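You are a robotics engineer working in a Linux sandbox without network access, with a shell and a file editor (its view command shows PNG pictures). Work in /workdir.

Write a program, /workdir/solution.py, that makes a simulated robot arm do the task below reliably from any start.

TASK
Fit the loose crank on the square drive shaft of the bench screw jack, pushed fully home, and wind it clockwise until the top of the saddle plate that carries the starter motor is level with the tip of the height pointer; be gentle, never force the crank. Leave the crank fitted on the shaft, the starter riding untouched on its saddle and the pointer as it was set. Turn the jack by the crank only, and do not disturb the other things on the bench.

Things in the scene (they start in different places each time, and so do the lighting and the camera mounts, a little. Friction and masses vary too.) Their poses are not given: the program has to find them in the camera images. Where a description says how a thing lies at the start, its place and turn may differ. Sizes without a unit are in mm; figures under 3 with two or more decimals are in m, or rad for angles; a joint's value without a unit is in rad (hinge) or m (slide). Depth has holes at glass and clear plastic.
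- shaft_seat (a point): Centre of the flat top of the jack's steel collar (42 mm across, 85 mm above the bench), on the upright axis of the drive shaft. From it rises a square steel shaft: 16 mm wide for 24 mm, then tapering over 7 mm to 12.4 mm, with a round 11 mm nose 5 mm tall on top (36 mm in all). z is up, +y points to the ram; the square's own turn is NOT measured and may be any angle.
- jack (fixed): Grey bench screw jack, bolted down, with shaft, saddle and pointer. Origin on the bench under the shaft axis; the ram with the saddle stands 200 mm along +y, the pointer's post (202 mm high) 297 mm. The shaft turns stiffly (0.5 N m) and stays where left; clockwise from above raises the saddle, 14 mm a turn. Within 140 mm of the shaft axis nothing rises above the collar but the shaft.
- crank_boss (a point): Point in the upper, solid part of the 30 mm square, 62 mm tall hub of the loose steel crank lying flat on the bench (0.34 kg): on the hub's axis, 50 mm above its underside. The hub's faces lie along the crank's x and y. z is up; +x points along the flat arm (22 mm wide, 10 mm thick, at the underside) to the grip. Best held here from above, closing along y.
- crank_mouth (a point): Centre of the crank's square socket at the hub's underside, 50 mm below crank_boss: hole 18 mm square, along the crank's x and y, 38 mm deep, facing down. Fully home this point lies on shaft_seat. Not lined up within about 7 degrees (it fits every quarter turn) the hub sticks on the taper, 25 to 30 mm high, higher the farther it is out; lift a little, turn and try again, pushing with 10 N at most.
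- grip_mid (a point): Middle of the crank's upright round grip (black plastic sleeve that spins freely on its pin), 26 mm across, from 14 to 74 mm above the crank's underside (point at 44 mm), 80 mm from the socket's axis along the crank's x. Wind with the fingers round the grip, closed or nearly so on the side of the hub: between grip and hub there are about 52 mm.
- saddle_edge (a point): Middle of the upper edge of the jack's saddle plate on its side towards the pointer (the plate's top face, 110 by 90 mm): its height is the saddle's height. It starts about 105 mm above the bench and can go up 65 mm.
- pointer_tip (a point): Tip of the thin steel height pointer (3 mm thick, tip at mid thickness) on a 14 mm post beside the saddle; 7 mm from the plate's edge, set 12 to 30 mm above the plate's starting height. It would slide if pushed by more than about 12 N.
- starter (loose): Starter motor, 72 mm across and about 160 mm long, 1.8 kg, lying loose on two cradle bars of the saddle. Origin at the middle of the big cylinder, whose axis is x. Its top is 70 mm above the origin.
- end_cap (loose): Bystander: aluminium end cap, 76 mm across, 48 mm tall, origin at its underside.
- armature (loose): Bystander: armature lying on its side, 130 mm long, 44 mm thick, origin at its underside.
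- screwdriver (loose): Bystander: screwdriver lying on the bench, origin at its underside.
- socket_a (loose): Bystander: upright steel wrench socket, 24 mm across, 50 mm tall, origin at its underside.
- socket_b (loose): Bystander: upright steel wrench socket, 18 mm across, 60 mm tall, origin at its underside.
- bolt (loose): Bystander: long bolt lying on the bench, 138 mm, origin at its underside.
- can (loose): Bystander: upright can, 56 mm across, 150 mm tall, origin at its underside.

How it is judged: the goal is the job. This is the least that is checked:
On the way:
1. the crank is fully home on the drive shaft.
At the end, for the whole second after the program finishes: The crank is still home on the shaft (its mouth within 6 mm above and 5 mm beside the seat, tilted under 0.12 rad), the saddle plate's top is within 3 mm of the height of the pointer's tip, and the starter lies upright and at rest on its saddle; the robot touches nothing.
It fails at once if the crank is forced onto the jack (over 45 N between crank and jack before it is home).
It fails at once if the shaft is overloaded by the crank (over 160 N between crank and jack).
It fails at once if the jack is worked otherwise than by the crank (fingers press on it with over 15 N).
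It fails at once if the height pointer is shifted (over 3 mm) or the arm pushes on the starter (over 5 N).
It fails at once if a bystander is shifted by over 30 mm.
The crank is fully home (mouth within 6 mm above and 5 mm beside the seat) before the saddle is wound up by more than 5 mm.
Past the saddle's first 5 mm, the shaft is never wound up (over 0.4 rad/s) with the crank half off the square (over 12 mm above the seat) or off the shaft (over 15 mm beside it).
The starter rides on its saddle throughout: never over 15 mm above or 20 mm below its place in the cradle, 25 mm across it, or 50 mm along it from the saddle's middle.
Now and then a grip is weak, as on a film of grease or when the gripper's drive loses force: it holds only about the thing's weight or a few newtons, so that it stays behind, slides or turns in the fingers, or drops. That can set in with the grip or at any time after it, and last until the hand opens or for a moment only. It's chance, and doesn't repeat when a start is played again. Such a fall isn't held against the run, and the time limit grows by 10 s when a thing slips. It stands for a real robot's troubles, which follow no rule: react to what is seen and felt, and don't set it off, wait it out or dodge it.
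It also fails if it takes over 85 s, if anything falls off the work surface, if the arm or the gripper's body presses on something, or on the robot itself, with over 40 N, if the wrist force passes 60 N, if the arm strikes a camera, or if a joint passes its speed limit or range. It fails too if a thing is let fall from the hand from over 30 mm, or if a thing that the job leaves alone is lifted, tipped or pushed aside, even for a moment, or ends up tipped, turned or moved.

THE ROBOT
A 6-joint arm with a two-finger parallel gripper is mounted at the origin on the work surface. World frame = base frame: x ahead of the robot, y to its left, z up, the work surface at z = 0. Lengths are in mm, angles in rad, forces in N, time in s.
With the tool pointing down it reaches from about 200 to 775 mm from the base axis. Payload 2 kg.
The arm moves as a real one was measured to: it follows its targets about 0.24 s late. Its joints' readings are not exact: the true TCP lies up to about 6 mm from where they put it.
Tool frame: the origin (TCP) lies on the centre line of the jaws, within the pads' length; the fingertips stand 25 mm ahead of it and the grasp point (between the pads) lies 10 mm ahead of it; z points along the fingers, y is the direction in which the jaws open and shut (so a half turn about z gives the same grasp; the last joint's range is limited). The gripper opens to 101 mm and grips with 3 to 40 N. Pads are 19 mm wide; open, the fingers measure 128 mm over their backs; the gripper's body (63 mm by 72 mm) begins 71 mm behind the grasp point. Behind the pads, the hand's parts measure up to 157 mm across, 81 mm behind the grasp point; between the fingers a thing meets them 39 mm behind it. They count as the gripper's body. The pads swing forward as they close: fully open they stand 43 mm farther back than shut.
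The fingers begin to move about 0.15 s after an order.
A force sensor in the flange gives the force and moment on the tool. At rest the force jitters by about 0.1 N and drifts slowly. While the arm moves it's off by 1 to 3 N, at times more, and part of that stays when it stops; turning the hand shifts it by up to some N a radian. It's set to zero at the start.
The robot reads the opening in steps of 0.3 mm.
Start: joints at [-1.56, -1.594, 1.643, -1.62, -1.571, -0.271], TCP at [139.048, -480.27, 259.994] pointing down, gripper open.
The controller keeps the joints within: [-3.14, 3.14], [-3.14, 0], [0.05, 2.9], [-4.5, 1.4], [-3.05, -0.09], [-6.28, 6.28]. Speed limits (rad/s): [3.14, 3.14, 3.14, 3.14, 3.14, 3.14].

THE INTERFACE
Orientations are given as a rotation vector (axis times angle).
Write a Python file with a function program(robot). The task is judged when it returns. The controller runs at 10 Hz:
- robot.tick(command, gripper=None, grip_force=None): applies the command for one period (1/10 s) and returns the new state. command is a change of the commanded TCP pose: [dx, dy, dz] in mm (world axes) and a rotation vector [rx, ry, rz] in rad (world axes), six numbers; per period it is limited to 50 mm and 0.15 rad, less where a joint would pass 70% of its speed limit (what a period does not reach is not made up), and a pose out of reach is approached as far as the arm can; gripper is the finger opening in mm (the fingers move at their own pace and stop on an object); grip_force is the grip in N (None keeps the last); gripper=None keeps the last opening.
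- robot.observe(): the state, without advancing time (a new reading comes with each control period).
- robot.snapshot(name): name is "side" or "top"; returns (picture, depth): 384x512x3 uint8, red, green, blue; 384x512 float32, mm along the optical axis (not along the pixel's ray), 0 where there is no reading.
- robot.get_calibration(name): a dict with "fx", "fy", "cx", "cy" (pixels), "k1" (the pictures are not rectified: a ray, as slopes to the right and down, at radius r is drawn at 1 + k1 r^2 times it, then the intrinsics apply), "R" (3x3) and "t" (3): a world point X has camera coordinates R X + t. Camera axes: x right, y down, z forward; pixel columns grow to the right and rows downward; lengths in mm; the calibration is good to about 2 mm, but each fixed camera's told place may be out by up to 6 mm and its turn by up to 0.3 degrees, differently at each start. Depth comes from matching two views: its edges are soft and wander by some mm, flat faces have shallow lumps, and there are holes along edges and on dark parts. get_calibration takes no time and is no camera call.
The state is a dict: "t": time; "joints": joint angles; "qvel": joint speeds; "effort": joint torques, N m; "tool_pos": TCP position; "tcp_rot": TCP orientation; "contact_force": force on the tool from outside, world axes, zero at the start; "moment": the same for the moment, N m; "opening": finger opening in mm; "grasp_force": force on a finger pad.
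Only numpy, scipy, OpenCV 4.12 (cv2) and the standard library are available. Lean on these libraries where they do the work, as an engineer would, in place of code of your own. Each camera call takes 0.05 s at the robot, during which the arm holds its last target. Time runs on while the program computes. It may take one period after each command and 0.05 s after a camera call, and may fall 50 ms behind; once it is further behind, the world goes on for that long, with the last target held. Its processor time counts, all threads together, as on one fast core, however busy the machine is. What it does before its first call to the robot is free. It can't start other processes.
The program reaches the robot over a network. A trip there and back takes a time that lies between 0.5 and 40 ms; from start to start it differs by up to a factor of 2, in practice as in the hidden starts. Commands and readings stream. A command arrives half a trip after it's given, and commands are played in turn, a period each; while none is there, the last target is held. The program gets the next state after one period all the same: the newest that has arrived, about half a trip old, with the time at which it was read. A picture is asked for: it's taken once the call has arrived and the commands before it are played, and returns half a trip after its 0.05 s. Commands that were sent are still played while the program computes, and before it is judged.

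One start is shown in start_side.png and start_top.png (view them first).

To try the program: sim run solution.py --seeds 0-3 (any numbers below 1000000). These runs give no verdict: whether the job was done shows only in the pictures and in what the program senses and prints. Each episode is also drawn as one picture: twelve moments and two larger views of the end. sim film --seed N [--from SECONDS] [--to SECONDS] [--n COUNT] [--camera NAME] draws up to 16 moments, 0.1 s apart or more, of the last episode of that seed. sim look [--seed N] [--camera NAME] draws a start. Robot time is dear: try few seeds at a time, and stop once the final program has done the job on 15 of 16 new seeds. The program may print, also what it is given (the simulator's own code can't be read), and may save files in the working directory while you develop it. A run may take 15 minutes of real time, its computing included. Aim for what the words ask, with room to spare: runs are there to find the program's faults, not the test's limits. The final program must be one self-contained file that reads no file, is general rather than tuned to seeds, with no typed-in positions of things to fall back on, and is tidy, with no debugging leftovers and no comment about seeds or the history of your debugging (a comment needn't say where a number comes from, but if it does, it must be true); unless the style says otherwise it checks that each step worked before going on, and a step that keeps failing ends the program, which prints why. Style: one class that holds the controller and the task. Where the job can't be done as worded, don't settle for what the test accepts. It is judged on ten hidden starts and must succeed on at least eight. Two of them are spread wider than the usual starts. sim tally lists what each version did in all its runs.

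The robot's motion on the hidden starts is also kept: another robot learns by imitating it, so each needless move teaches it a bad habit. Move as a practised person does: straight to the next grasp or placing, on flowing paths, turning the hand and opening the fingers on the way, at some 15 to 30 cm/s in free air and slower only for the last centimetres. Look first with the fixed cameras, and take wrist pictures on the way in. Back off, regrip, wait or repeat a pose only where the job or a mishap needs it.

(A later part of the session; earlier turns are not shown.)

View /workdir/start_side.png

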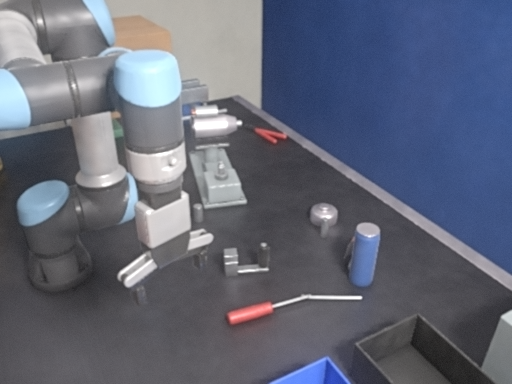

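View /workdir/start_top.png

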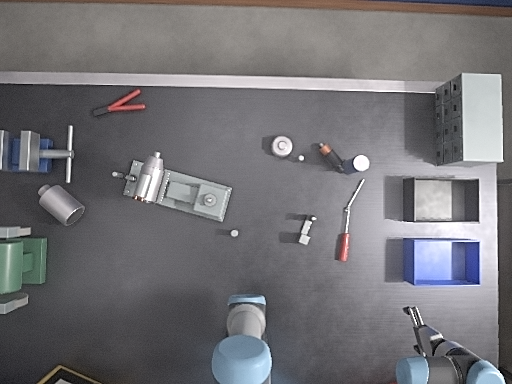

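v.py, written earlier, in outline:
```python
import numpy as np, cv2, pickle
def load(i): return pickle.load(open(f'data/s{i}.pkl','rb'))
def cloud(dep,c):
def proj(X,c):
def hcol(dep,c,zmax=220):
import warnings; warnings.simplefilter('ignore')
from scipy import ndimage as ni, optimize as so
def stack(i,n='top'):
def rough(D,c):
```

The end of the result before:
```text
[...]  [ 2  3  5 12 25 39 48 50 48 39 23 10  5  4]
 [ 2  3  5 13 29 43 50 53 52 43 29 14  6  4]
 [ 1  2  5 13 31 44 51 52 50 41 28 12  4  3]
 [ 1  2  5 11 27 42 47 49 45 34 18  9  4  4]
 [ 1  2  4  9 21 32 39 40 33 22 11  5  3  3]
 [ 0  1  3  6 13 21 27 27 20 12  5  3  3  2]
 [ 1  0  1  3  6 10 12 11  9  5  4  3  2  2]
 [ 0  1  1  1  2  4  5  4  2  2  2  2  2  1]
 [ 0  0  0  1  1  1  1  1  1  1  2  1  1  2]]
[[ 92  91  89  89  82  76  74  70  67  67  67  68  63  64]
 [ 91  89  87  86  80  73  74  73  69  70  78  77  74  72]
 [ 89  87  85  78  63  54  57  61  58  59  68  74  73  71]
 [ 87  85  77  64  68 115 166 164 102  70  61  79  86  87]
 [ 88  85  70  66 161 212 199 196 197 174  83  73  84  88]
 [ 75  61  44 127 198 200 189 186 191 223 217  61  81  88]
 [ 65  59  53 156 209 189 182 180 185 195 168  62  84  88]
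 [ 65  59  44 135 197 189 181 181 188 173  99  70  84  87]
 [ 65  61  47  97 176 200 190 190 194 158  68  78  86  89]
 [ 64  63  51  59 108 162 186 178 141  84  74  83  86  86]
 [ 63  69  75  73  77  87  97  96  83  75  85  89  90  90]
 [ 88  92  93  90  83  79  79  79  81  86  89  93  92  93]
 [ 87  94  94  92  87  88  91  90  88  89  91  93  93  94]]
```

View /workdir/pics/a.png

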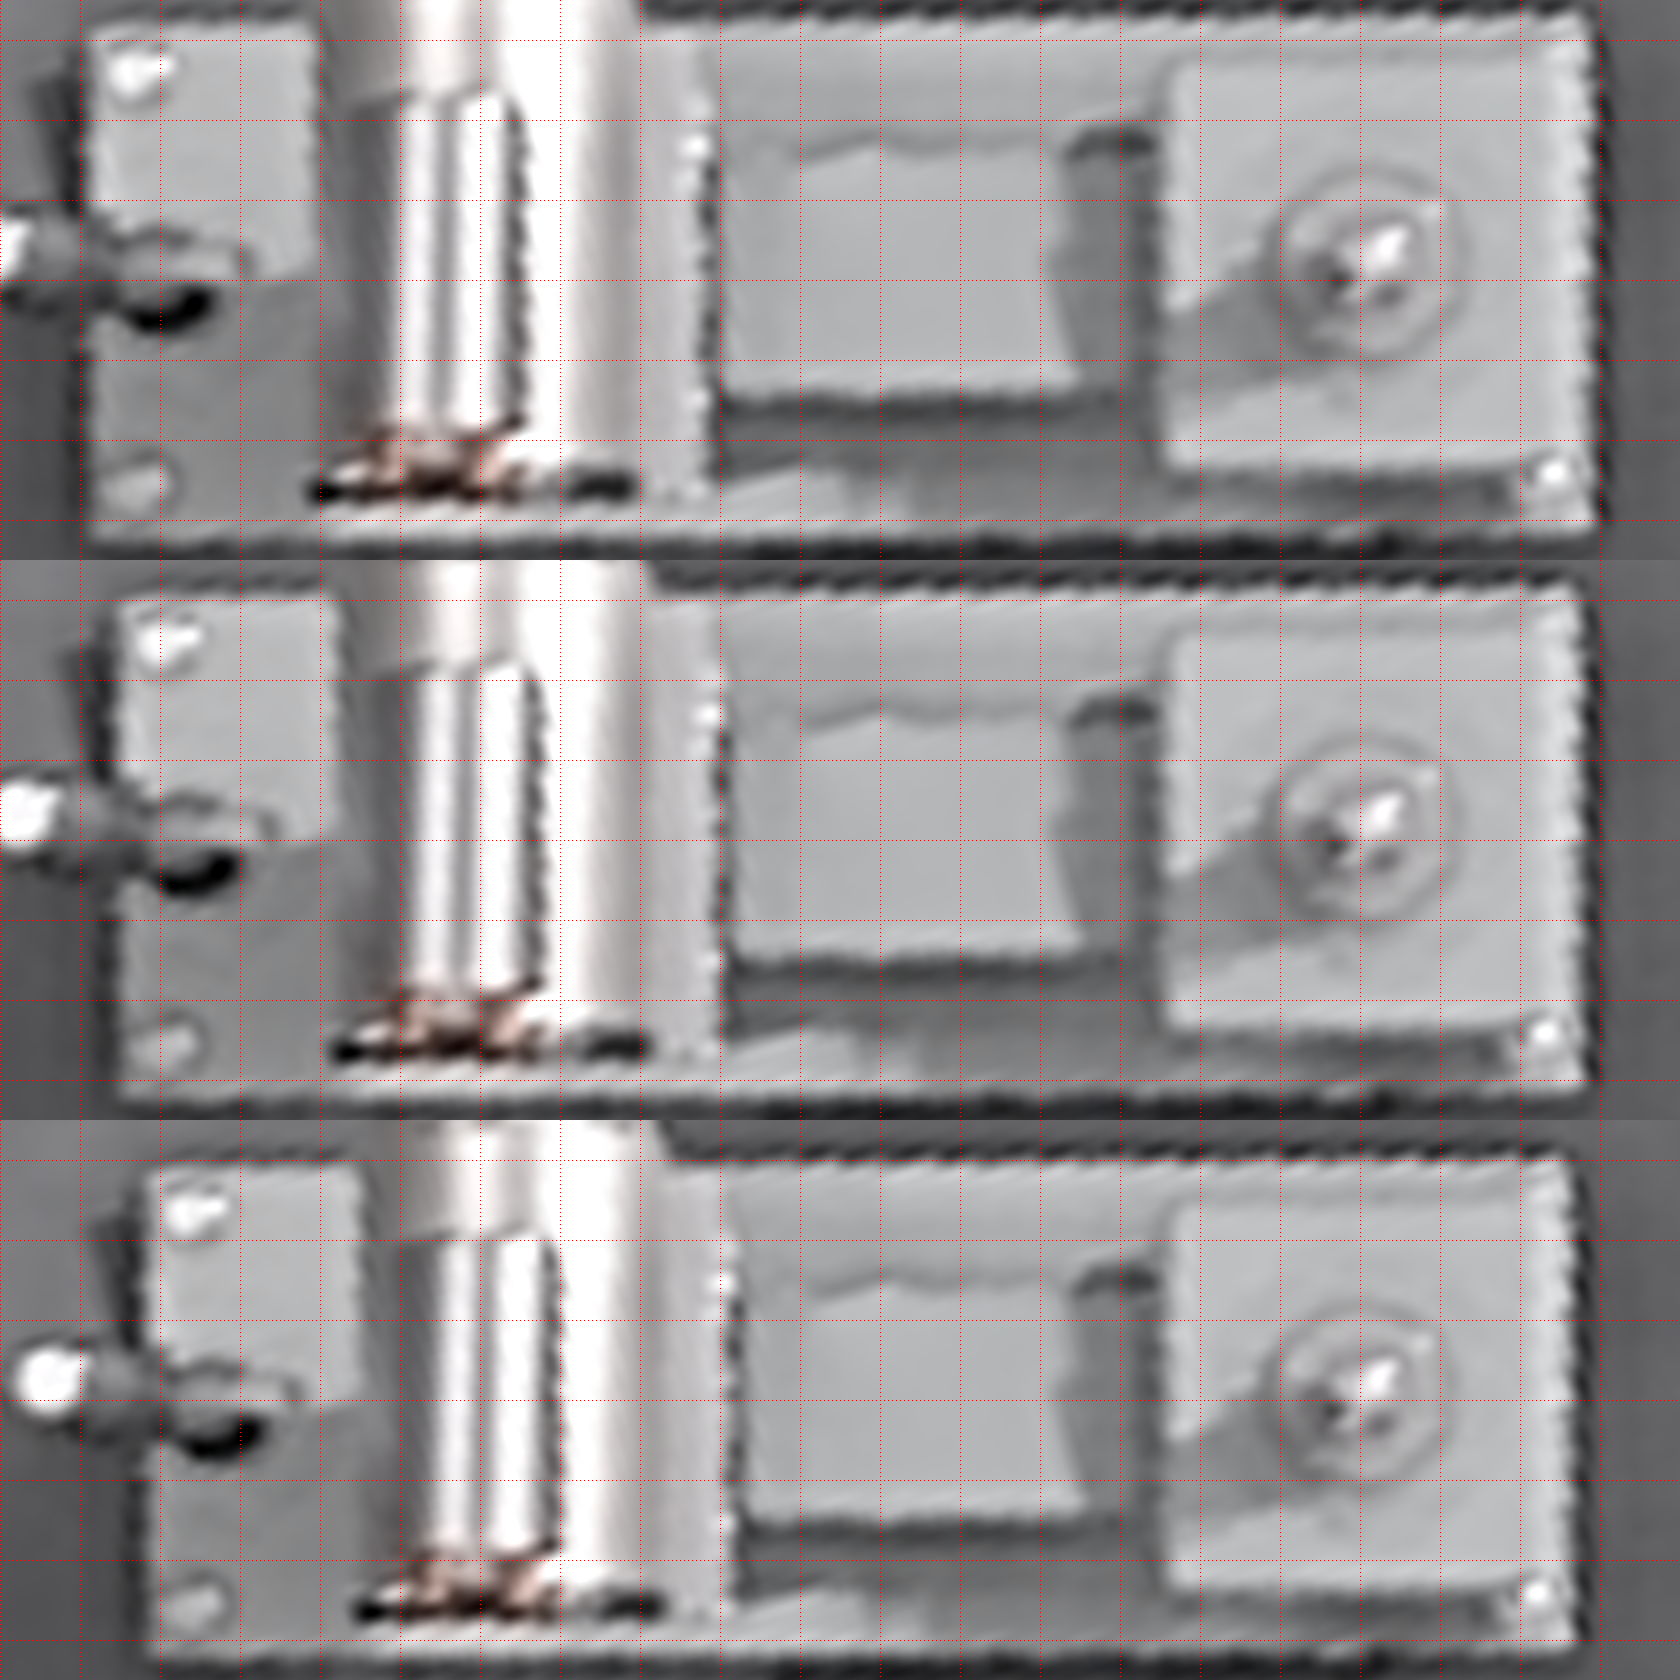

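```bash
cd /workdir; cat > a3.py <<'E'
from v import *
I,D,c=stack(0)
Z=np.array([cloud(x,c)[...,2] for x in D])
u,v=173,166
f=lambda a:'\n'.join(' '.join('  .' if np.isnan(x) else '  |' if x==999 else '%3d'%x for x in r) for r in a)
sep=np.full((40,1),999)
A=np.hstack([Z[:,v+5:v+14,u+16],sep,Z[:,v+5:v+14,u+18],sep,Z[:,v+5:v+14,u+19],sep,Z[:,v+5,u-1:u+7],sep,Z[:,v+4,u+24:u+33]])
print(f(A[np.argsort(np.nan_to_num(A[:,1]-A[:,7]))]))
print(f(I[v+4:v+15,u+8:u+28,1]))
E
python3 a3.py
```

```text
 14  16  43  85 118   .   .  44  26   |  21  17  25   . 112 114   .  42  23   |  16  13  23  55 100 114   .  42  17   |   3  14   .   .   . 193 198 198   |  13  13  28   .   . 160 192 207 214
 17  26  49  92 115 115   .  46  28   |  15  19  37   . 105 115  99  59  31   |  17  15  28  60 100 120 102  57  29   |   1   9  39   .   . 192 195 193   |  15  16  32   . 132 167 197 207 219
 20  18  51   . 118   .   .  36  26   |  10  16  27   .   . 113   .  47  24   |  10   7  24   .   .   .   .  41  26   |   4  12  44   . 162 181 195 191   |  15  37   .   .   . 171 193 204 211
 12  19  50   . 121   .   .  33  21   |  12  17  29   .   . 108   .  36  21   |   6  19  29   .   .   .   .  35  17   |   0   9   .   . 177 197 199 194   |  31  55   . 148 175 196 208 211 214
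 15  20  53 105 125   .   .  32  23   |  16  18  46   . 118 106   .  34  23   |  17  19  31   . 115   .   .  33  21   |   5  17  49   .   . 183 189 193   |  15  23  54   . 157 187 203 214 221
 19  20  52  92 118 100  54  32  18   |  15  19  34   . 113 108   .  30  14   |  14  15  31   . 106 104   .  32  15   |   2  15   .   . 190 194 196 190   |  10  23  45  94 138 175 191 206 217
 14  28  60 110 119  99  58  39  25   |  18  25   .   . 119 108   .  38  21   |  15  17   .   .   .   .   .  41  19   |   3  19   .   .   . 191 195 196   |  14  18   .   . 152 182 200 214 220
 22  25  52  99 121  92  54  33  23   |   9  17  33   . 116 104   .  27  15   |  14  14  31   . 111   .   .  24  14   |   9   .   .   . 180 195 194 194   |  11  17  40   . 138 173 188 202 204
 17  27  66 109 119  99  53  34  19   |  12  19  42   . 113 109   .  34  19   |   .  15  39   . 107 104   .  34  17   |  -1   6  21  73 151 188 198 193   |  14  35   .   . 161 192 202 209 214
 15  25  51   . 122   .   .  32  19   |  14  12  36   . 110 111   .  35  17   |  16  19  29   . 107 110  79  42  16   |   4  12  30   .   . 189 197 191   |  13  24   .   .   . 179 203 208 213
 13  26  69   . 118   .   .  32  21   |  16  18  50   . 123   .   .  31  19   |   9  17  41   . 115   .   .  28  22   |   0   8   .   . 178 191 194 191   |  20  41   .   . 164 186 204 208 215
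 15  24  59   . 119   .   .  30  20   |  16  15  30   . 115   .   .  34  20   |  16  11  26   .   .   .   .  31  15   |   7   .   .   .   . 190 198 198   |  19  27   .   . 152 180 199 206 211
 15  32  66 104 116   .   .  37  23   |   9  23   .   .   . 116   .   .  22   |  12  18  34   .   . 118   .   .  20   |   8  16   .   . 167 194 199 198   |  12  14  35   .   . 170   . 205 212
 12  26  63 110 115  86  52  28  19   |   6  14  43   . 117 104   .  31  18   |  12   8  36   . 113 105   .  25  14   |   6  10  49   . 179 196 196 193   |  11  17  26  54   . 156   . 206 208
 13  31  71 103 120  98  58  33  23   |  17  26  45   . 118   .   .  31  18   |  17  18  39   . 114   .   .  30  21   |  -1   8  44   . 166 191 195 193   |  10  16  25   .   .   .   . 200 210
 16  28  62 102 117  98  58  29  22   |  11  23  46   . 117 101   .  25  17   |  11  19  43   . 116  97   .  20   7   |   3  28   .   . 184 198 202 193   |  20  30  64 103 148 173 198 207 212
 17  28  66   . 120   .   .  28  19   |  13  27  54   . 118   .   .  29  17   |  19  21  44   . 114   .   .  30  22   |   9   .   .   . 185 193 193 191   |  10  15  22   .   . 139 179 200 213
 24   .   . 117 116   .  51   .  26   |  15  31   .   . 116   .   .  34  16   |  14  23  47   . 115   .   .  36  16   |   5  13  48   .   . 198 199 191   |  11  18  38   .   . 178 195 206 208
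 20   .   . 109 116   .   .  26  23   |  17  31   .   . 122  99   .  27  13   |  15  27  60   . 123  90   .  23  19   |   5  18   .   . 171 190 197 194   |  16  18  38  77 133 170 197 206 212
 11  24  55   . 118   .  44   .   .   |  13  14  33   . 113   .   .  23  16   |  10  11  33   .   .   .   .  27  12   |   2  16   .   . 184 195 194 187   |  17  26  58   . 152 183 200 211 220
 23   .   . 118 113   .  45  29  15   |  13  24   .   . 121 101   .  24  15   |  18  24   .   . 119  99   .  26  13   |   3  20  61 121 174 191 196 198   |  15  16  38   .   . 174 198 208 220
 14  22  50   . 121   .   .   .   .   |   .  13  33   .   . 115   .  41  19   |  14  12  19   .   . 118   .   .  17   |   1  13  46   .   .   .   . 194   |  13  25  45   . 141 178 195 204 211
 14  36   .   . 117   .   .   .   .   |  14  17  44   . 116   .   .  37  14   |  13  15  34   . 107   .   .  41  16   |   8  28   .   . 182 194 195 189   |  14  31   .   . 164 187 205 214 219
 26   .   . 116 114  85  56  34  19   |  19  35   .   . 118 105   .  38  18   |  15  23  55   . 119   .   .  40  24   |   4  11   .   .   . 197 197 192   |  18  32   .   . 153 183 201 209 219
 16   .   .   . 119  98  57  33  24   |  17  29  56   . 123 108   .  38  21   |  15  24  53   . 119 104  65  36  16   |   7   .   .   . 189 197 202 195   |  23  39   .   . 161 191 203 216 217
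 16  21   .   . 116   .  38   .   .   |   4  19   .   . 114   .   .  20  11   |  11  19  41   . 117   .   .  17  17   |   6  40   .   . 192 198 194 191   |  11  23  62   . 154 184 202 211 220
 17  32   .   . 121   .   .   .   .   |  19  25   .   . 124   .   .  27  18   |  18  20  51   . 119 103   .  27  16   |   4  29  84 150 191 199 193 187   |  15  19  39   .   . 174 197 210 218
 19  33  66 104 116  99   .  32  22   |  14  26  43   . 118 110   .  34  20   |  13  20  42   . 111 105   .  34  16   |   6   .   .   . 188 195 197 188   |  17  41   .   . 162 193 203 214 220
 16  25   .   . 118  95  52  23  19   |  12  16   .   . 116 104   .  27  17   |  11  20  35   . 110 102  55  23  11   |   7  14   .   .   . 186 196 194   |  14  15  28   .   . 162 191 205 213
 12  29  70 107 112  93  45  25  22   |  18  27   .   . 118 105   .  31  19   |  14  20   .   .   . 106   .  32  15   |   0  15  47   .   . 192 198 196   |  14  24  33   . 135 178 193 206 213
 17  31  70 112 116   .  39  25  17   |  14  27  47   . 123 105   .  22  18   |  11  19  43   . 118 101   .  25  20   |   0  11  42   .   . 194 199 195   |  11  18   .   .   . 175   . 201 207
 15  37   .   . 113   .  50  30  19   |  14  26  51   . 116   .   .  24  17   |  12  21  39   . 112   .   .  34  20   |   9  44   .   . 185 199 195 193   |  17  19  45   . 138 175 196 210 215
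 19  32   .   . 115   .  59  24  22   |   .  24   .   . 116 107   .  34  19   |  15  20  44   . 117  98  54  29  17   |  11  16   .   . 168 191 189 191   |  16  19  32   .   . 163   . 201 206
 22  37  80 113 115  91  57  29  19   |   9  25  58   . 119 100   .  39  18   |   7  22  55   . 113 108   .  37  19   |   3  12  47   . 156 190 200 197   |  15  28   .   . 156 184 201 211 215
 14  37   . 113 108   .  36  25  17   |  14  26  59   . 123  98   .  26  12   |  16  18  48   . 115  99   .  19  10   |   2   5  45   . 174 194 192 190   |   9  26  32   . 123 169 199 208 220
 24  40   . 121 113   .  39  24  19   |  17  25  57  96 118  99   .  26  12   |  10  20  44   . 116  98   .  24  15   |   4  11  37  95 152 189 201 201   |   7  14  28   .   .   .   . 204 210
 18  41   . 120 115  73  38  23  20   |  14  28   .   . 121  84  45  27  15   |  14  25   .   . 119  93  48  20  19   |   2  11   .   . 182 194 197 190   |  19  27  56  98 139 171 191 208 213
 20  43   . 116 114   .  44  21  16   |  19  30   .   . 125   .   .  20  14   |  13  19  48   . 121   .   .  20  17   |   3   .  50   . 158 189 197 200   |  15  20   .   . 131 168 190 200 209
 23  50   . 120 106   .  41  25  19   |  20  35   .   . 123   .   .  31  20   |  15  23  59   . 122   .   .  37  14   |  -1  13   .   . 186 196 195 189   |  10  23  37   . 144 177 201 210 219
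 20  57  98 119 109   .  38  24  17   |  17  34  65   . 118   .   .  21  16   |  15  23  54  94 107   .   .  21  10   |   6  25   .   . 179 199 196 189   |  14  14  34   .   . 162 185 199 208
122  92  45 118 200 204 194 189 186 185 183 183 183 184 185 185 186 190 195 175
148 128  97  99 137 183 190 185 184 187 184 183 183 182 184 184 186 191 184 137
143 135 102  92 125 185 173 171 180 185 188 186 184 184 183 184 185 192 183 128
123 123 110 106  82 107 106 109 138 168 178 180 177 178 179 184 186 191 173 115
105  92  96 113 115 130 133 122  98 121 170 183 180 179 181 184 188 184 153 114
 78  82  79  90 130 147 158 151 147 156 157 156 167 185 183 184 188 180 138 118
 65  64  56  75 116 123 138 153 174 181 182 167 129 158 187 185 186 170 127 119
 66  72  57  69 100 105 107  98 107 149 180 167 122 152 186 184 186 169 127 118
 71 125 133  66  30  56  66  49   9  52 116 145 133 158 178 175 168 149 128 117
109 143 141 117  22   2   9   3   0  54 112 124 132 131 131 134 138 137 129 115
 90 150 144 131 120  82  53  62  81 103 122 136 128 124 122 125 128 133 125 106
```

```bash
cd /workdir; cat > a4.py <<'E'
from v import *
I,D,c=stack(0)
Z=np.array([cloud(x,c)[...,2] for x in D])
f=lambda a:'\n'.join(' '.join('  .' if np.isnan(x) else '  |' if x==999 else '%3d'%x for x in r) for r in a)
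M=np.nanmean(Z,0);H=np.isnan(Z).mean(0)*100
for s in (np.s_[132:156,366:390],np.s_[155:167,291:303],np.s_[190:212,278:294]):
    sep=np.full((M[s].shape[0],1),999)
    print(f(np.hstack([M[s],sep,H[s]])));print(f(I[s][...,1]))
sep=np.full((40,1),999)
A=np.hstack([Z[:,144,379:389],sep,Z[:,132:142,376],sep,Z[:,200,280:291],sep,Z[:,160,291:303]])
print(f(A))
E
python3 a4.py
```

```text
  4   3   3   4   3   2   2   3   2   2   3   2   2   2   1   0   0   0   0  -1   0  -1   0   0   |   0   0   0   0   0   0   0   0   0   0   0   0   0   0   0   0   2   5   2   0   0   0   0   0
  4   3   2   3   2   4   6   7   7   7   7   7   5   2   1   0   0   0   0   0   0  -1   0   0   |   0   0   2   0   0   2   0   0   0   0   0   0   0   0   0   0   0   0   0   2   0   2   0   0
  3   3   2   4   6  11  17  22  25  27  26  23  16   7   2   1   0   0  -1   0   0   0   0   0   |   0   0   2   0   0   0  12  22  22  25  27  20   5   0   0   0   0   2   0   0   0   0   0   0
  3   3   5   7  15  27  45  52  61  66  57  39  38  24  12   2   0   0   0   0   0   0   0   0   |   2   0   0   2   0  22  62  72  80  85  87  90  57  25   2   0   0   0   2   0   0   0   0   0
  3   5   9  18  35  61 102 116 123 128 126 120 108  55  32  14   3   0   0  -1   0  -1   0   0   |   0   0   5   5  37  85  67  47  40  32  22  37  67  80  37   2   0   2   0   0   0   0   0   0
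  5  11  25  38  91 111 131 140 144 146 145 142 134 121  97  34  13   3   0   0   0   0   0   0   |   0   2   5  50  82  47  15   2   5   0   0   0   7  45  77  45   7   0   0   0   2   0   0   0
 13  27  64  96 116 133 144 149 150 150 150 149 148 140 122  94  34  11   2   0   0   0   0   0   |   2  10  90  70  35  10   0   0   0   0   0   0   0   0  30  80  42   7   5   0   0   0   0   0
 29  72 103 121 136 145 150 150 151 150 151 150 149 148 141 122  88  29   8   0   0   0   0   0   |  27  82  50  22   5   0   0   0   0   2   0   0   0   0   0  35  82  42   0   0   0   0   0   0
 86 104 126 139 146 148 149 150 150 150 150 150 150 150 148 137 116  56  22   5   0   0   0  -1   |  72  47  25   7   0   0   0   0   0   0   0   0   0   0   0   5  52  82  20   0   0   2   0   0
108 126 138 146 148 149 150 150 149 150 150 150 150 150 150 145 131 107  36  13   2   0   0  -1   |  25  15   2   0   0   0   0   0   0   0   0   0   2   0   0   2  20  75  65   5   0   0   0   0
127 137 144 148 149 149 149 149 150 150 150 149 150 150 151 148 138 118  49  19   4   0   0   0   |   5   5   0   0   0   0   0   0   0   0   2   2   0   0   0   0   2  60  72  20   0   0   0   2
135 141 146 148 148 149 148 149 149 150 150 151 151 151 150 149 141 122  57  24   6   0   0   0   |   0  12   0   0   0   2   0   2   0   0   0   0   0   0   0   0   0  50  77  37   0   0   2   2
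136 142 146 148 149 149 148 149 149 150 150 151 151 150 151 148 141 122  62  26   6   0   0   0   |   0  17   0   0   0   0   0   0   0   0   0   0   0   2   0   0   0  32  82  37   2   0   0   2
136 142 146 147 149 148 149 149 149 151 151 150 151 151 149 147 137 119  56  24   5   0   0   0   |   0  15   0   0   0   0   0   0   0   0   0   0   0   0   0   0   7  45  80  27   5   0   0   0
135 140 144 146 148 148 149 149 150 150 150 151 150 150 149 144 128 101  39  16   4   0   0   0   |   2   7   0   2   2   0   0   0   0   0   0   0   0   0   0   2  27  82  55  15   0   0   0   2
131 136 141 145 147 148 149 149 150 150 151 151 151 149 145 134 111  55  26   9   2   0   0   0   |   0   0   0   0   0   0   2   0   0   0   0   0   0   0   2   7  52  77  35   2   0   0   0   0
127 134 139 143 146 147 149 149 150 151 150 151 149 145 134 113  70  32  12   3   0   0   0   0   |   0   0  20   0   0   2   0   0   0   5   0   0   2   0   5  55  87  40  10   2   0   0   0   0
122 129 135 140 143 145 148 149 149 150 151 148 143 134 112  65  35  14   6   1   0   0   0   0   |   0   0   0   2   0   0   0   0   0   0   0   0   0   7  52  90  42  12   0   0   0   0   0   0
117 124 130 136 140 143 146 146 147 147 146 139 128 109  77  36  15   5   1   0   0   0   0   0   |   0   0   0   0   0   0   0   2   0   0   0   0  20  57  87  52   7   0   0   0   0   2   0   0
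111 119 125 131 135 139 142 143 143 140 134 119  98  72  35  15   4   1   0   0   0   0   0   0   |   2   0   0   0   0   0   0   2   0   2   7  30  55  87  40   5   0   0   0   0   0   2   2   2
105 111 118 124 129 133 133 134 131 124 109  87  47  30  14   4   0   0   0   0   0   0   0   0   |   0   0   0   0   0   0   7  15   2  12  25  62  70  30   5   0   0   0   0   2   0   0   2   0
 97 103 110 115 119 121 119 115 108  92  60  41  22  10   4   0   0  -1   0  -1   0  -1   0   0   |   0   0   0   0   0   0   0   5  17  10  77  47  17   2   0   0   2   0   0   0   0   0   2   0
 87  93  98 100 101  99  94  84  66  46  30  16   6   2   1   0  -1   0   0  -1   0   0   0   0   |   0   0   0   0   0   0  12  82  80  62  22  12   0   2   2   0   0   0   0   0   2   0   0   0
 73  76  77  78  76  68  53  42  32  20  11   4   2   0   0   0  -1  -1  -1   0   0   0   0   0   |   0   0   5   2   7  82  72  60  27  12   2   0   2   2   0   0   0   0   0   0   2   0   0   0
156 156 157 159 160 161 161 159 160 161 163 165 167 170 173 175 176 176 178 179 179 180 182 185
157 156 157 159 160 161 162 161 160 160 161 164 167 170 174 175 177 178 179 180 182 184 186 188
155 154 155 156 157 157 157 153 151 150 152 155 161 166 170 172 174 175 175 176 178 179 180 181
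156 155 155 154 152 149 144 136 130 135 131 135 145 154 162 168 172 175 176 177 179 182 183 184
154 154 154 151 144 119 162 253 255 255 255 255 227 209 152 160 170 175 178 180 182 186 187 189
154 153 153 129 107 237 255 255 255 255 255 255 255 255 255 151 158 170 175 176 179 181 183 185
159 161 127  71 254 255 255 255 255 255 255 255 255 255 255 255 155 162 172 176 178 181 182 184
158 124  44 203 255 255 255 255 255 255 255 255 255 255 255 255 255 158 171 179 182 185 187 189
125  53  89 255 255 255 255 255 255 255 255 255 255 255 255 255 255 177 165 176 181 183 186 187
 91  12 199 255 255 255 255 255 255 255 255 255 255 255 255 255 255 255 169 176 182 184 187 189
 67   0 255 255 255 255 255 255 255 255 255 255 255 255 255 255 255 255 173 176 184 188 190 193
 54   0 255 255 255 255 255 255 255 255 255 255 255 255 255 255 255 255 180 172 181 186 189 191
 55   0 255 255 255 255 255 255 255 255 255 255 255 255 255 255 255 255 178 172 182 187 189 191
 53   1 255 255 255 255 255 255 255 255 255 255 255 255 255 255 255 255 169 170 181 185 188 190
 57  15 203 255 255 255 255 255 255 255 255 255 255 255 255 255 255 255 196 170 181 185 187 189
 66  33  64 255 255 255 255 255 255 255 255 255 255 255 255 255 255 255 185 175 183 187 191 193
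 69  48   6 208 255 255 255 255 255 255 255 255 255 255 255 255 255 168 168 179 184 187 191 193
 69  62  31  53 240 255 255 255 255 255 255 255 255 255 255 255 198 165 176 182 185 188 191 195
 76  75  62  25  45 242 255 255 255 255 255 255 255 255 255 220 156 171 179 182 185 187 190 193
 83  83  81  63  28  37 144 238 255 255 255 255 255 251 210 160 165 176 180 183 186 188 190 192
 86  86  86  83  72  57  21  21 124 134 137 189 142 144 163 171 175 180 183 186 188 190 192 194
 86  87  87  88  87  84  71  60  56  90 130 146 166 171 174 176 178 180 182 185 187 189 190 192
 87  89  90  90  91  92  94 137 161 168 175 174 175 176 178 179 180 182 183 186 188 189 191 192
 90  91  92  96 107 138 161 173 179 176 175 174 176 177 178 180 181 182 183 186 188 190 191 193
  2   3   3   3   3   4   3   2   1   0   0   0   |   0   0   0   0   0   0   0   0   0   2   0   0
  1   3   3   5   8  11  11   7   2   0   0  -1   |   0   0   0   2   0   2   2   0   0   0   0   0
  2   3   5   9  17  25  27  19  10   2   1   0   |   2   0   0   0   7  25  27  10   2   2   0   2
  2   4   8  16  29  43  46  40  20   7   1   0   |   0   0   2   5  32   7   2  12  22   2   2   0
  3   4  11  24  41  52  55  52  37  14   3   0   |   0   5   2  22   2   0   0   0  20   5   2   0
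  1   6  15  32  47  56  58  55  41  17   4   0   |   0   0   5   0   0   2   0   0  10   7   0   2
  2   6  17  32  47  54  56  50  37  15   3   0   |   0   0   2   2   0   0   0   2  25   2   0   0
  1   6  15  28  40  47  47  40  24   9   1   0   |   0   2   2   2   5   2   0  17  15   0   0   0
  0   3  10  20  29  35  34  24  12   4   0   0   |   0   0   0   0   2   2  20  12   0   0   0   0
  0   1   5  11  16  18  18  12   4   0   0  -1   |   0   0   0   0   0   2   0   0   2   0   0   0
 -1   0   0   3   5   6   6   3   0   0  -1  -1   |   2   0   0   0   2   0   0   0   0   0   0   0
 -2  -1   0   0   0   0   0   0   0  -1   0  -1   |   0   0   0   0   0   0   0   0   0   0   0   0
104 104 103 100 100 101 102 102 101 102 100 100
101 104 102  97  98  97  95  94  98 101 101 102
102 100  96  92  84  79  78  82  91  98  99 101
100  97  89  78 123 179 191 152  75  90  95  99
100  97  85 119 191 222 228 215 149  80  94 100
101  92  85 162 216 217 222 238 207  72  93 100
 94  90  93 179 228 217 220 244 221  73  95 102
 71  78  88 116 189 228 226 212 166  80  95 101
 60  67  80  81 100 133 134 113  96  90  98 102
 54  56  76  80  79  85  86  77  85  95  97 102
 74  75  86  91  89  90  88  93 100 104 104 104
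103 104 100  96  98  94  93 100 103 105 105 106
 68  69  69  68  69  68  66  56  37  19   8   3   2   2   2   2   |   0   0   0   0   0   0   0   0  22   0   5   2   0   0   0   0
 69  69  70  70  71  71  69  59  38  17   6   3   2   1   2   3   |   0   0   0   0   0   0   5   0  27   5   0   0   0   0   0   0
 69  70  69  71  71  71  68  57  34  16   6   3   2   2   2   2   |   2   0   0   0   0   5   0   0  22   5   0   0   0   0   0   0
 69  69  70  71  71  71  66  54  30  13   5   3   3   2   3   2   |   0   0   0   0   0   0   0  10   7   0   0   0   0   0   0   0
 70  70  70  70  71  70  62  47  24   9   4   2   3   2   2   3   |   0   2   0   2   0   0   2  15   2   2   0   0   0   0   2   0
 69  70  70  71  72  67  57  36  16   6   2   2   2   1   2   2   |   2   0   0   0   0   2   0  10   2   0   0   0   2   0   0   0
 70  71  71  71  71  65  53  29  12   4   1   1   1   1   1   1   |   0   0   0   2   0   0  12  12   0   0   2   2   0   0   0   0
 71  71  71  72  70  62  47  23   8   2   1   0   0   1   1   1   |   0   2   0   0   0   0  15   7   0   0   0   0   2   0   0   0
 72  72  72  72  68  59  36  16   5   1   0   0   0   1   0   0   |   0   2   0   0   0   0  17   7   0   2   2   2   0   0   0   0
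 72  72  72  71  68  56  32  12   3   0   0   0   0   0   0   1   |   0   0   0   0   0   2  10   2   0   0   2   0   0   0   0   0
 72  72  72  71  66  53  29  11   2   0   0   0   0   0   0   1   |   0   0   0   0   0   5   5   0   0   2   0   0   0   0   0   2
 72  72  72  70  62  47  23   7   2   0   0   0   0   0   0   0   |   0   0   0   2   0   5   5   2   0   0   2   2   0   0   0   0
 72  71  71  67  57  37  16   5   0   0   0   0   0   0   0   0   |   0   0   0   0   0  25   2   0   2   0   0   0   2   0   0   0
 71  70  70  64  50  30  11   3   0   0   0   0   0   0   0   0   |   0   0   0   0   0   2   2   0   0   0   0   5   0   0   0   0
 70  70  67  59  43  23   7   1   0   0   0   0  -1   0   0   0   |   0   0   0   0  12   7   0   2   0   0   0   0   0   0   0   0
 71  69  64  53  33  15   4   1   0   0   0   0   0   0   0   0   |   0   0   0   5  17   2   0   0   5   0   0   2   0   0   0   0
 71  68  61  48  26  11   2   0   0   0  -1   0   0   0   0   0   |   0   2   2  12  10   0   0   0   0   5   2   0   2   0   0   0
 70  67  57  43  22   8   2   0   0   0   0   0   0   0   0   0   |   2   0   2  22   5   0   0   2   0   0   0   0   0   0   0   2
 69  62  51  35  16   6   1   0   0   1   0   0   0   0   0   0   |   0   0  10  40  10   0   0   0   0   2   0   0   0   2   0   2
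 67  59  45  25  11   4   2   1   1   1   1   0   0   0   0   0   |   0   2  35   5   5   0   0   0   2   0   0   0   0   0   0   2
 65  55  38  20   8   2   1   0   1   0   0   0   0   0   0   0   |   0   2  35   2   2   0   0   0   0   0   2   2   0   0   0   0
 63  51  35  16   5   2   1   2   1   1   1   0   0   0   0   0   |   0   7  30   0   0   2   0   0   0   0   0   0   0   0   2   0
190 191 193 195 197 194 200 207 199 164  62  92 100 102 101 103
189 191 191 191 191 191 206 219 182  96  68  93  98  98 100 103
189 189 190 190 189 190 206 225 198 114  75  92  96  96  98 102
186 189 188 189 189 197 211 214 175  59  77  90  94  94  96  98
187 190 188 189 189 205 219 211 178  50  82  93  92  94  97  99
184 190 190 188 188 204 215 182 111  58  88  94  93  96  97  98
183 188 190 189 192 207 222 185  49  70  89  91  92  96  97  97
183 186 187 190 203 218 216 177  49  77  88  90  91  94  97  97
184 186 187 191 207 218 182 104  56  85  92  90  92  97  98  98
188 187 188 192 205 218 186  84  67  89  92  91  94  97  97  99
190 187 188 199 212 207 160  53  73  89  92  90  93  97  97  98
187 189 189 204 216 198 149  51  79  92  91  91  94  97  97  98
186 189 189 203 209 173  97  62  89  95  93  94  97  98  98  99
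186 190 196 210 221 179  52  75  93  95  94  97 100 100  99  99
187 193 203 217 217 175  55  85  95  96  95  98 101 102 100 100
190 193 202 206 169 109  65  94  98  96  95 100 101 102 102 102
189 194 203 208 166  81  78  97  98  96  99 101 102 103 104 103
192 199 209 198 139  57  80  95  96  95  98 100 100 101 101 100
192 201 214 198 137  62  85  97  96  95  97  99  98  99  99 100
190 201 210 173  94  69  94  98  95  98 100  99  99  99 100 101
195 207 209 162  54  79  96  97  95  96  98  98  99 100 100 102
201 210 200 162  64  87  97  99  95  97  99  98 100  99  99  99
151 156 150 145 118  73  26  10   0   0   |  -2   8  35   . 125 151 150 149 152 147   |  73  73  65  47  18  11   1  -3  -5  -3  -8   |  -2   1   8  26  39  49  59  60  42  19   1   0
151 151 146 146 122   .  26   9   2   0   |   3   6  16   . 106 139 152 153 146 151   |  71  70  68  65  44  22   8   2   2   2   3   |   1   9  18  30  47  52  58  62  52  29  12   2
149 151 149 136 102   .  16   1  -2  -2   |   2  12  21   .   . 146 152 152 153 149   |  75  72  65  47  32   9   2  -1   1   0  -2   |   4   0   5  26  38  54  58  59  45  17   7   1
151 147 149 142 113   .   .   2   0   0   |  -2   8  36   . 130 146 148 151 148 150   |  74  70  63  44  20   8   7  -4  -5  -2  -2   |   4   4  12  28  46  57  61  57  42   .   7   1
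149 150 145 141 128   .  37   9   1   3   |   3  15  38   . 126 145 147 148 151 152   |  69  70  65  53  24   1   1   4  -1   0   2   |   3   5  13  26  49  52  61  58  37  20   5   3
145 151 150 138   .   .   .   3  -5  -4   |   6   7  24   .   . 145 148 147 148 153   |  73  71  67  55  35  12   8  -1   3   1   0   |   1   8  14  37  58  60  61  57  36  19   2   2
155 156 149 144 118   .  38   4  -2  -3   |   4  13  43   . 137 154 152 157 151 151   |  72  71  64  49  28   9   3  -2  -1   1  -3   |   0   9  23  39  54  56  55  52  41  21   3   2
149 153 150 149 127   .   .  10   1  -1   |   5   3  26   . 126 147 151 148 152 152   |  74  72  68  55  33  10   0   0   1   1   1   |   0   8   .  49  53  55  57  38   .   4   0   0
154 153 146 140   .   .   .   1   0  -1   |   0   4  31   . 128 149 149 146 150 148   |  71  71  69  60  34  12   0   1   0   0   1   |   5   4  19  38  52  60  59  51  35  15   0   2
150 152 147 136 107   .  27   .   0   1   |   5   8  31   . 134 150 153 153 147 147   |  74  67  61  38  16   7   0  -1   1   4   0   |  -2   6  19  36  57  57  61  56  42  18   7   2
150 155 150 142 118   .  17  -1   0  -7   |   0   6   .   . 125 147 149 150 152 148   |  72  72  65  51  26   6   1  -3   1  -1   0   |   8  13  24  43  54  58  60  54  35  13   1   0
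148 150 148 136   .   .  16   4   1   0   |   0   8  31   . 118 148 148 149 150 150   |  72  72  71  56  32  13   0   2   0   0   0   |  -1   1  12  24  41  52  59  51  44  17   1  -8
150 150 149 139   .   .   .  13   0  -4   |   0   8  34   . 136 149 149 150 153 151   |  72  72  69  53  38  17   0  -1  -6  -2  -5   |   4   5  15  33  45  55  60  58  47  24   5  -2
150 155 148 129   .   .   9   3   1   2   |   0   2  26   . 136 150 154 148 152 151   |  73  74  68  63  39  15   0  -1  -3   4   4   |   5   8  15  25  42  54  55  58  44  22   4  -2
151 153 147 145 131   .  34   3   0   5   |   5   4   .   . 129 148 150 152 157 154   |  69  71  67  49  24   5  -2   .   3   5   1   |   0   9  21  39  52  64  60  59  43  17   4  -1
152 150 150 152 138 106  50  13   5   0   |   5   7  11   .   . 144 147 149 152 149   |  72  71  68  55  30  16  -3  -2   0  -3   0   |   4  13  21  41  51  62  61  54   .  16  -3  -1
151 150 153 137 108   .  16   1   2   6   |   4  11   .   . 127 145 150 150 148 151   |  77  78  64  52  28   9   3  -1   2  -3   3   |   0   7  14  32  52  57  63  52  35  14   0   0
150 154 146 138 115   .   .   6   1  -3   |   1   5  37   . 121 141 153 155 147 148   |  75  70  67  55  35   8   7   2   1  -3   0   |   0   5  13  26  44  54  60  61  42  25  12   2
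147 149 147 132   .  34   6   2   2   0   |   2   9  28   . 126 146 149 146 151 149   |  76  70  63  43  20   2  -2   3   0  -1  -1   |   5   8  17  26  49  58  60  53  47  22   5  -2
151 151 149 133   .   .  19   8  -2   4   |  -1  11   .   . 137 147 149 150 148 152   |  72  71  73  64   .  14   2  -3   0  -2  -2   |   2   2  18  31  44  56  52  54  46   .   9   .
150 151 146 148 132   .  37   3   0  -3   |   0   6   .   . 131 145 149 153 147 148   |  73  72  66  54  33  11   3   1   2   0   3   |   0   5  12  23  39  50  58  61  39  20   1   1
150 151 150 151 134   .   .   6   3   7   |   0   5   .   . 134 149 149 153 150 151   |  76  70  63  54  35  12   4  -5   2  -2   0   |   2   3  12  31  45  52  59  51  35  11  -1   0
151 151 149 147 135   .  43  11   2   1   |   5  22   .   . 142 148 152 151 151 149   |  69  73  58   .  20   5   1  -2   3   0   0   |   2   0   6  20  38  53  51  50  34   8  -1  -4
153 149 150 147 131   .   .   4   4   1   |   1   2  21  60 115 143 148 151 150 151   |  70  74  63  54  38  16   0  -4   3  -4  -2   |   0   4  16  32  43  57  60  53  45  29  14  -4
147 153 148 147 133  98  48   7   0  -4   |   1   8  13  40   . 131 152 145 150 150   |  74  71  70  49  35  10   3   2   0  -1   0   |   1   6  18  31  49  59  56  54   .  10  -3   1
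  . 149 149 129   .  43  11   1   1   0   |   7   2   7  42  92 131 146 148 149 147   |  73  69  59  48  26   7   0  -4   3  -1   2   |   0   2  16  32  48  58  58  52  37  18   0   0
151 148 151 144   .   .   .   5   0   0   |  10   7  44  99 133 152 149 151 150 154   |  74  71  68  54  25   7   3   0   1  -2   0   |   3   5  17  32  52  55  61  52  40  14   0  -2
149 153 148 139 125   .   .   8  -1  -2   |   6  12   .   . 143 151 150 153 152 154   |  70  71  60  45  21   4   0   4   0   0   0   |   0   1   9  30  43  56  58  53  36   8  -2   1
151 152 148 141   .   .   .   4   0   6   |   3   3   .   . 130 149 151 150 155 153   |  72  72  71  73   .  22   6  -1   0  -4  -4   |   2  18   .  53  58  58  53  48   .  17   5   0
152 146 154 145 124   .  38   8  -3   2   |   4   6  39   . 137 148 149 154 149 149   |  74  68  66  49  29   7   4  -2  -1  -5  -3   |   0   4  16  38  53  63  58  53  34  16   7   5
150 153 152 137   .   .   .   7   2  -4   |   7   9  22   .   . 145 148 149 153 150   |  71  75  71  71  47  22   6   4  -1   0   1   |   1   4  11  25  48  56  63  60  49   .  11   4
153 149 146 144 131   .   .  16   4  -2   |   3  10  21   . 115 141 153 155 151 154   |  71  71  62  47  14   9   0  -4  -3   3  -2   |   3   9  11  31  44  55  59  58  36  18   7  -2
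153 150 150 141 112   .  24   3   0  -1   |   2   4  13   . 111 142 149 153 147 148   |  70  69  65  58  38  18   2  -1   0  -1  -1   |  -1   2  10  25  39  54  58  59  48  33  10  -2
153 147 149 137 114   .  27   6   1  -1   |   8   9   .   .   . 148 148 149 151 149   |  70  74  64  48  17   4   9   2   1  -1   2   |   1   3  14  30  41  55  59  60  43  14   4  -3
147 147 146 137   .   .  16   1   0  -5   |   5  13   .   .   . 145 149 150 148 148   |  75  71  66  52  23   8   0   3   0   3   2   |   2   4  20  32  43  51  59  51  39  14   1  -2
152 150 140 116   .  32  13   0   0   0   |   1   2  34   . 123 144 150 149 148 149   |  67  69  57   .  20   3   0   2  -5   1   0   |   0   3  14  28  50  57  60  54  40  15   0   2
150 148 149 139 113   .  31   6   3   3   |   1   9  35   . 129 147 155 155 153 147   |  76  73  66  54  35  15   0   1   0   2   4   |   7   8  25  36  48  53  52  50  30  11   4   0
153 151 148 148 135   .   .  13   4   1   |   3   3  13   .   . 141 149 147 152 148   |  70  72  70  60  41  20   3   0   1   0   0   |   4   2  18  34  47   .  58  51  39  17   3   0
151 150 147 135 104  51  16   1  -2  -1   |   4   5  12  44 105 141 148 149 149 151   |  71  70  60  39  16   7   4   4   0  -2   2   |   0   9  15  30  50  56  55  56  42  17   2  -1
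148 151 150 147 134   .   .   6   0   2   |   7   0  11   .   . 141 149 154 150 150   |  75  72  71  59  35   9   3   1   1   3  -3   |   0   9   9  24  41  50  58  59  48  22   6   2
```

```bash
cd /workdir; cat > per.py <<'E'
import numpy as np, cv2
from scipy import ndimage, optimize
from scipy.spatial.transform import Rotation
def rot_z(a): return np.array([[np.cos(a),-np.sin(a),0],[np.sin(a),np.cos(a),0],[0,0,1]])
JACK=[('box',-63,63,-58,318,0,12),('box',-50,50,-50,50,0,70),('box',-30,30,50,200,0,44),('cyl',0,0,21,70,85),('cyl',0,0,9,85,113),('cyl',0,0,5.5,113,121)]
CRANK=[('box',-15,15,-15,15,0,62),('box',0,91,-11,11,0,10),('cyl',80,0,13,14,74),('cyl',80,0,7,10,78)]
def camera(c):
    v,u=np.mgrid[:384,:512]
    K=np.array([[c['fx'],0,c['cx']],[0,c['fy'],c['cy']],[0,0,1]])
    p=cv2.undistortPoints(np.stack([u,v],-1).reshape(-1,1,2).astype(float),K,np.array([c['k1'],0,0,0])).reshape(384,512,2)
    c=dict(c);c['rays']=np.dstack([p,np.ones((384,512))])@c['R'];c['eye']=-c['R'].T@c['t'];return c
def project(c,X):
    P=(X-c['eye'])@c['R'].T; p=P[...,:2]/P[...,2:]
    p=p*(1+c['k1']*(p**2).sum(-1,keepdims=True))
    return p*[c['fx'],c['fy']]+[c['cx'],c['cy']]
def points(c,d): return c['eye']+c['rays']*d[...,None]
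def level(c,d):
    P=points(c,d)[::3,::3].reshape(-1,3)
    P=P[(abs(P[:,2])<20)&(P[:,0]>200)&(np.hypot(P[:,0],P[:,1])<800)]
    keep=np.ones(len(P),bool);A=np.c_[P[:,:2],np.ones(len(P))]
    for tol in (8,5,4,4):
        w=np.linalg.lstsq(A[keep],P[keep,2],rcond=None)[0];keep=abs(A@w-P[:,2])<tol
    Q=Rotation.from_rotvec([-w[1],w[0],0]).as_matrix()
    m=P[keep].mean(0)
    c['rays']=c['rays']@Q.T;c['R']=c['R']@Q.T
    dz=(c['eye']+Q@(m-c['eye']))[2]
    c['eye']=c['eye']-[0,0,dz]
    return np.degrees(w[:2]),dz,np.std((A@w-P[:,2])[keep])
def cast(parts,o,r):
    best=np.full(r.shape[1:],np.inf)
    inv=1/r
    for kind,*g in parts:
        if kind=='box':
            lo,hi=-np.inf,np.inf
            for k in range(3):
                a,b=(g[2*k]-o[k])*inv[k],(g[2*k+1]-o[k])*inv[k]
                lo=np.maximum(lo,np.minimum(a,b));hi=np.minimum(hi,np.maximum(a,b))
        else:
            i,j,k=(0,1,2) if kind=='cyl' else (1,2,0)
            p,q=o[i]-g[0],o[j]-g[1]
            A=r[i]**2+r[j]**2;B=(p*r[i]+q*r[j])/A
            h=np.sqrt(np.maximum(B*B-(p*p+q*q-g[2]**2)/A,0))
            a,b=(g[3]-o[k])*inv[k],(g[4]-o[k])*inv[k]
            lo=np.maximum(-B-h,np.minimum(a,b));hi=np.minimum(-B+h,np.maximum(a,b))
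        best=np.where((lo<hi)&(lo<best),lo,best)
    return best
def render(c,win,bodies,ss=2,sig=1.1,blur=True):
    rays=c['rays'][win]
    h,w=rays.shape[:2]
    if ss>1: rays=cv2.resize(rays,(w*ss,h*ss),interpolation=cv2.INTER_LINEAR)
    d=-c['eye'][2]/rays[...,2]
    for parts,p,R in bodies:
        d=np.minimum(d,cast(parts,(c['eye']-p)@R,np.ascontiguousarray(np.moveaxis(rays@R,-1,0))))
    if ss>1: d=cv2.resize(d,(w,h),interpolation=cv2.INTER_AREA)
    return cv2.GaussianBlur(d,(0,0),sig) if blur else d
def window(c,X,pad=5):
    uv=project(c,X);lo=np.maximum(uv.min(0).astype(int)-pad,0);hi=uv.max(0).astype(int)+pad+2
    return np.s_[lo[1]:hi[1],lo[0]:hi[0]]
def corners(x0,x1,y0,y1,z0,z1): return np.array([[x,y,z] for x in (x0,x1) for y in (y0,y1) for z in (z0,z1)],float)
def coarse(c,d,marks,tol):
    P=points(c,d);z=np.nan_to_num(P[...,2],nan=-99)
    r=np.hypot(P[...,0],P[...,1])
    cand=P[(abs(z-marks[0,2])<tol)&(r>200)&(r<850)&(P[...,0]>100)&(z>ndimage.maximum_filter(z,5)-6)]*[1,1,0]
    best=[]
    for a in np.arange(0,2*np.pi,np.pi/45):
        uv=np.rint(project(c,cand[:,None]+marks@rot_z(a).T)).astype(int)
        cost=np.minimum(abs(z[uv[...,1].clip(0,383),uv[...,0].clip(0,511)]-marks[:,2]),20).mean(1)
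        k=cost.argmin();best.append((cost[k],*cand[k,:2],a))
    return np.array(min(best))
JM=np.array([(0,0,117)]+[(x,y,70) for x in (-38,0,38) for y in (-38,0,38) if x or y]+[(x,y,z) for y in (75,105,135) for x,z in ((-48,12),(-18,44),(18,44),(48,12))]+[(-40,295,12),(40,295,12)],float)
CM=np.array([(0,0,62),(8,8,60),(8,-8,60),(-8,8,60),(-8,-8,60),(80,0,76),(86,0,72),(74,0,72),(80,6,72),(80,-6,72),(34,0,10),(42,0,10),(50,0,10),(42,22,0),(42,-22,0)],float)
def gn(f,x,step,it=6,scale=4):
    x=np.array(x,float)
    for _ in range(it):
        r=f(x);J=np.stack([(f(x+s)-f(x-s))/2 for s in np.diag(step)],1)
        w=1/np.sqrt(1+(r/scale)**2)
        dx=np.linalg.lstsq(J*w[:,None],-r*w,rcond=None)[0];x+=dx*step
        if abs(dx).max()<.03:break
    return x,np.sqrt(np.mean(f(x)**2))
E
cat > a5.py <<'E'
from v import stack
from per import *
import time
out=[]
for i in range(6):
    I,D,c=stack(i);c=camera(c);d=np.nanmean(D,0);print(i,level(c,d),level(c,d))
    I2,D2,c2=stack(i,'side');c2=camera(c2);d2=np.nanmean(D2,0);print(i,level(c2,d2))
    t=time.time();j=coarse(c,d,JM,14);k=coarse(c,d,CM,6);print(j,k,time.time()-t)
    for cc,dd in ((c,d),(c2,d2)):
      win=window(cc,corners(-63,63,-58,130,0,121)@rot_z(j[3]).T+[*j[1:3],0])
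      L=(points(cc,dd)[win]-[*j[1:3],0])@rot_z(j[3]);m=(L[...,1]<135)&(L[...,1]>-85)&(abs(L[...,0])<85)
      def jm(x): return [('box',-x[4],x[4],-x[5],318,0,x[6]),('box',-x[7],x[7],-x[8],x[9],0,x[10]),('box',-x[11],x[11],50,200,0,x[3])]+JACK[3:]
      f=lambda x:(render(cc,win,[(jm(x),np.r_[x[:2],0],rot_z(x[2]))],3)-dd[win])[m]
      print(' jack',*gn(f,[*j[1:],44,63,58,12,50,50,50,70,30],np.array([1,1,.01]+[1]*9),10))
    for cc,dd in ((c,d),(c2,d2)):
      win=window(cc,corners(-15,93,-15,15,0,78)@rot_z(k[3]).T+[*k[1:3],0])
      m=np.isfinite(dd[win])
      def cm(x): return [('box',-15,15,-15,15,0,x[3]),('box',0,x[4],-11,11,0,10),('cyl',80,0,13,14,74),('cyl',80,0,7,10,x[5])]
      g=lambda x:(render(cc,win,[(cm(x),np.r_[x[:2],0],rot_z(x[2]))],3,x[6])-dd[win])
      x,e=gn(lambda x:g(x)[m],[*k[1:],62,91,78,1.1],np.array([1,1,.01,1,1,1,.05]),10);print(' crank',x,e)
E
python3 a5.py
```

```text
0 (array([-0.01,  0.05]), np.float64(1.6911619385443828), np.float64(1.3512487622364289)) (array([0., 0.]), np.float64(0.00139760472643502), np.float64(1.3513233245642202))
0 (array([-0.24,  0.18]), np.float64(-3.5371006292979246), np.float64(1.8119119737729528))
[  0.89 504.42 -61.47   6.  ] [   1.71  429.41 -278.49    5.52] 0.03677535057067871
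 jack [504.05 -60.55   5.97  44.49  64.99  58.48  12.71  49.76  50.    48.43  69.4   30.85] 2.2256429321537294
 jack [499.99 -61.66   6.01  44.33  65.75  57.84  11.83  50.88  50.37  48.16  69.57  28.01] 5.643374167957733
 crank [ 428.26 -282.45    5.57   60.37   99.07   82.45    1.16] 3.1331562520114526
 crank [ 423.26 -286.31    5.57   58.6    93.59   71.12    1.22] 5.317167323617117
1 (array([-0.12,  0.19]), np.float64(0.16235925029445752), np.float64(1.727906460809732)) (array([0., 0.]), np.float64(-0.01647661319771032), np.float64(1.727059821147706))
1 (array([-0.1 , -0.05]), np.float64(-8.401247923442156), np.float64(1.7264729223984627))
[  2.83 470.23 188.79   0.21] [   3.41  582.84 -183.07    0.56] 0.046178340911865234
 jack [474.38 189.88   0.27  43.58  64.84  56.88  11.85  49.56  48.44  48.13  69.46  27.99] 3.5878891851415955
 jack [ 480.28  194.97    0.31  696.8    61.61   60.67   14.18   49.2    50.25    0.78   67.34 -608.23] 20.528113026768917
 crank [ 581.6  -183.55    0.54   58.7    53.27   68.54    1.05] 5.075514734427156
 crank [ 592.2  -181.27    0.55   64.66  112.35   87.9     1.69] 16.2430788012804
2 (array([0.15, 0.02]), np.float64(5.70595839945895), np.float64(1.7395345183978137)) (array([-0., -0.]), np.float64(0.00025850173415165045), np.float64(1.7423020955694002))
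2 (array([0.21, 0.14]), np.float64(-3.036084453739818), np.float64(1.6765566352494987))
[  1.43 611.34  16.7    6.07] [   3.08  537.79 -277.27    0.35] 0.043303489685058594
 jack [608.51  20.3    6.04  43.85  63.39  59.58  12.6   49.58  48.54  50.43  69.35  30.34] 3.1015822372029924
 jack [609.68  24.42   6.04  43.91  64.35  56.23  12.75  50.32  46.41  49.45  68.98  31.12] 4.724887162290701
 crank [ 537.18 -278.43    0.36   58.29   87.54   72.63    1.07] 3.4718750964933847
 crank [ 540.84 -274.09    0.35   60.     98.26   71.04    1.6 ] 13.52273181365542
3 (array([ 0.02, -0.21]), np.float64(8.483757943484079), np.float64(1.7556746151442169)) (array([-0., -0.]), np.float64(0.0024529002071176365), np.float64(1.7565739850594813))
3 (array([-0.03, -0.07]), np.float64(-2.466724233205241), np.float64(1.7376474882707804))
[  1.41 557.25  -7.81   0.07] [   1.95  447.21 -208.73    5.93] 0.04270648956298828
 jack [557.7   -5.58   0.05  44.62  65.43  60.17  11.16  49.2   51.31  48.45  69.76  29.61] 3.080569745808938
 jack [557.4   -3.84   0.06  43.24  62.32  58.36  11.12  49.18  50.06  45.11  67.89  27.64] 4.983183233802518
 crank [ 446.97 -209.96    5.94   61.4    59.91   71.16    1.19] 3.323226292868135
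 crank [ 448.06 -207.5     5.87   60.34   91.45   72.55    1.16] 7.585772142349944
4 (array([0.02, 0.09]), np.float64(-0.5183355536346426), np.float64(1.761641772844215)) (array([0., 0.]), np.float64(-0.006781475589605179), np.float64(1.756982068647024))
4 (array([-0.13,  0.1 ]), np.float64(-4.033429550010396), np.float64(1.6583804337748371))
[  1.64 563.69  25.8    6.  ] [   1.89  406.51 -124.25    0.35] 0.0428469181060791
 jack [566.67  23.75   6.03  43.34  63.73  57.06  11.38  49.01  49.23  48.5   69.38  30.28] 2.8152727591338738
 jack [566.21  23.96   6.05  41.41  63.79  56.64  12.56  48.71  47.46  46.96  68.61  28.27] 7.183566058477455
 crank [ 409.35 -125.52    0.35   65.28   78.32   71.78    1.14] 5.152227018667672
 crank [ 410.45 -127.4     0.35   59.38   93.29   85.04    1.45] 16.530694426118462
5 (array([-0.01,  0.02]), np.float64(-1.0293374621155635), np.float64(1.7503086861773185)) (array([-0., -0.]), np.float64(-0.0009711089996926603), np.float64(1.7510665051535668))
5 (array([0.2 , 0.21]), np.float64(0.7588031545921012), np.float64(1.6906953405112384))
[  1.97 520.96 160.55   6.21] [   2.78  583.37 -286.93    0.84] 0.048644065856933594
 jack [518.62 158.1    6.16  43.71  64.83  61.26  10.75  49.4   50.37  47.16  68.8   30.4 ] 2.997186865308711
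 jack [511.46 156.47   6.19  44.13  59.99  60.67  12.81  48.7   49.46  36.65  70.27  35.69] 40.63964864072232
 crank [ 584.09 -288.23    0.83   60.13   -6.08   72.05    1.13] 6.257093152840744
 crank [ 578.99 -291.82    0.85   59.87   91.     82.52    1.31] 12.477279999388463
```

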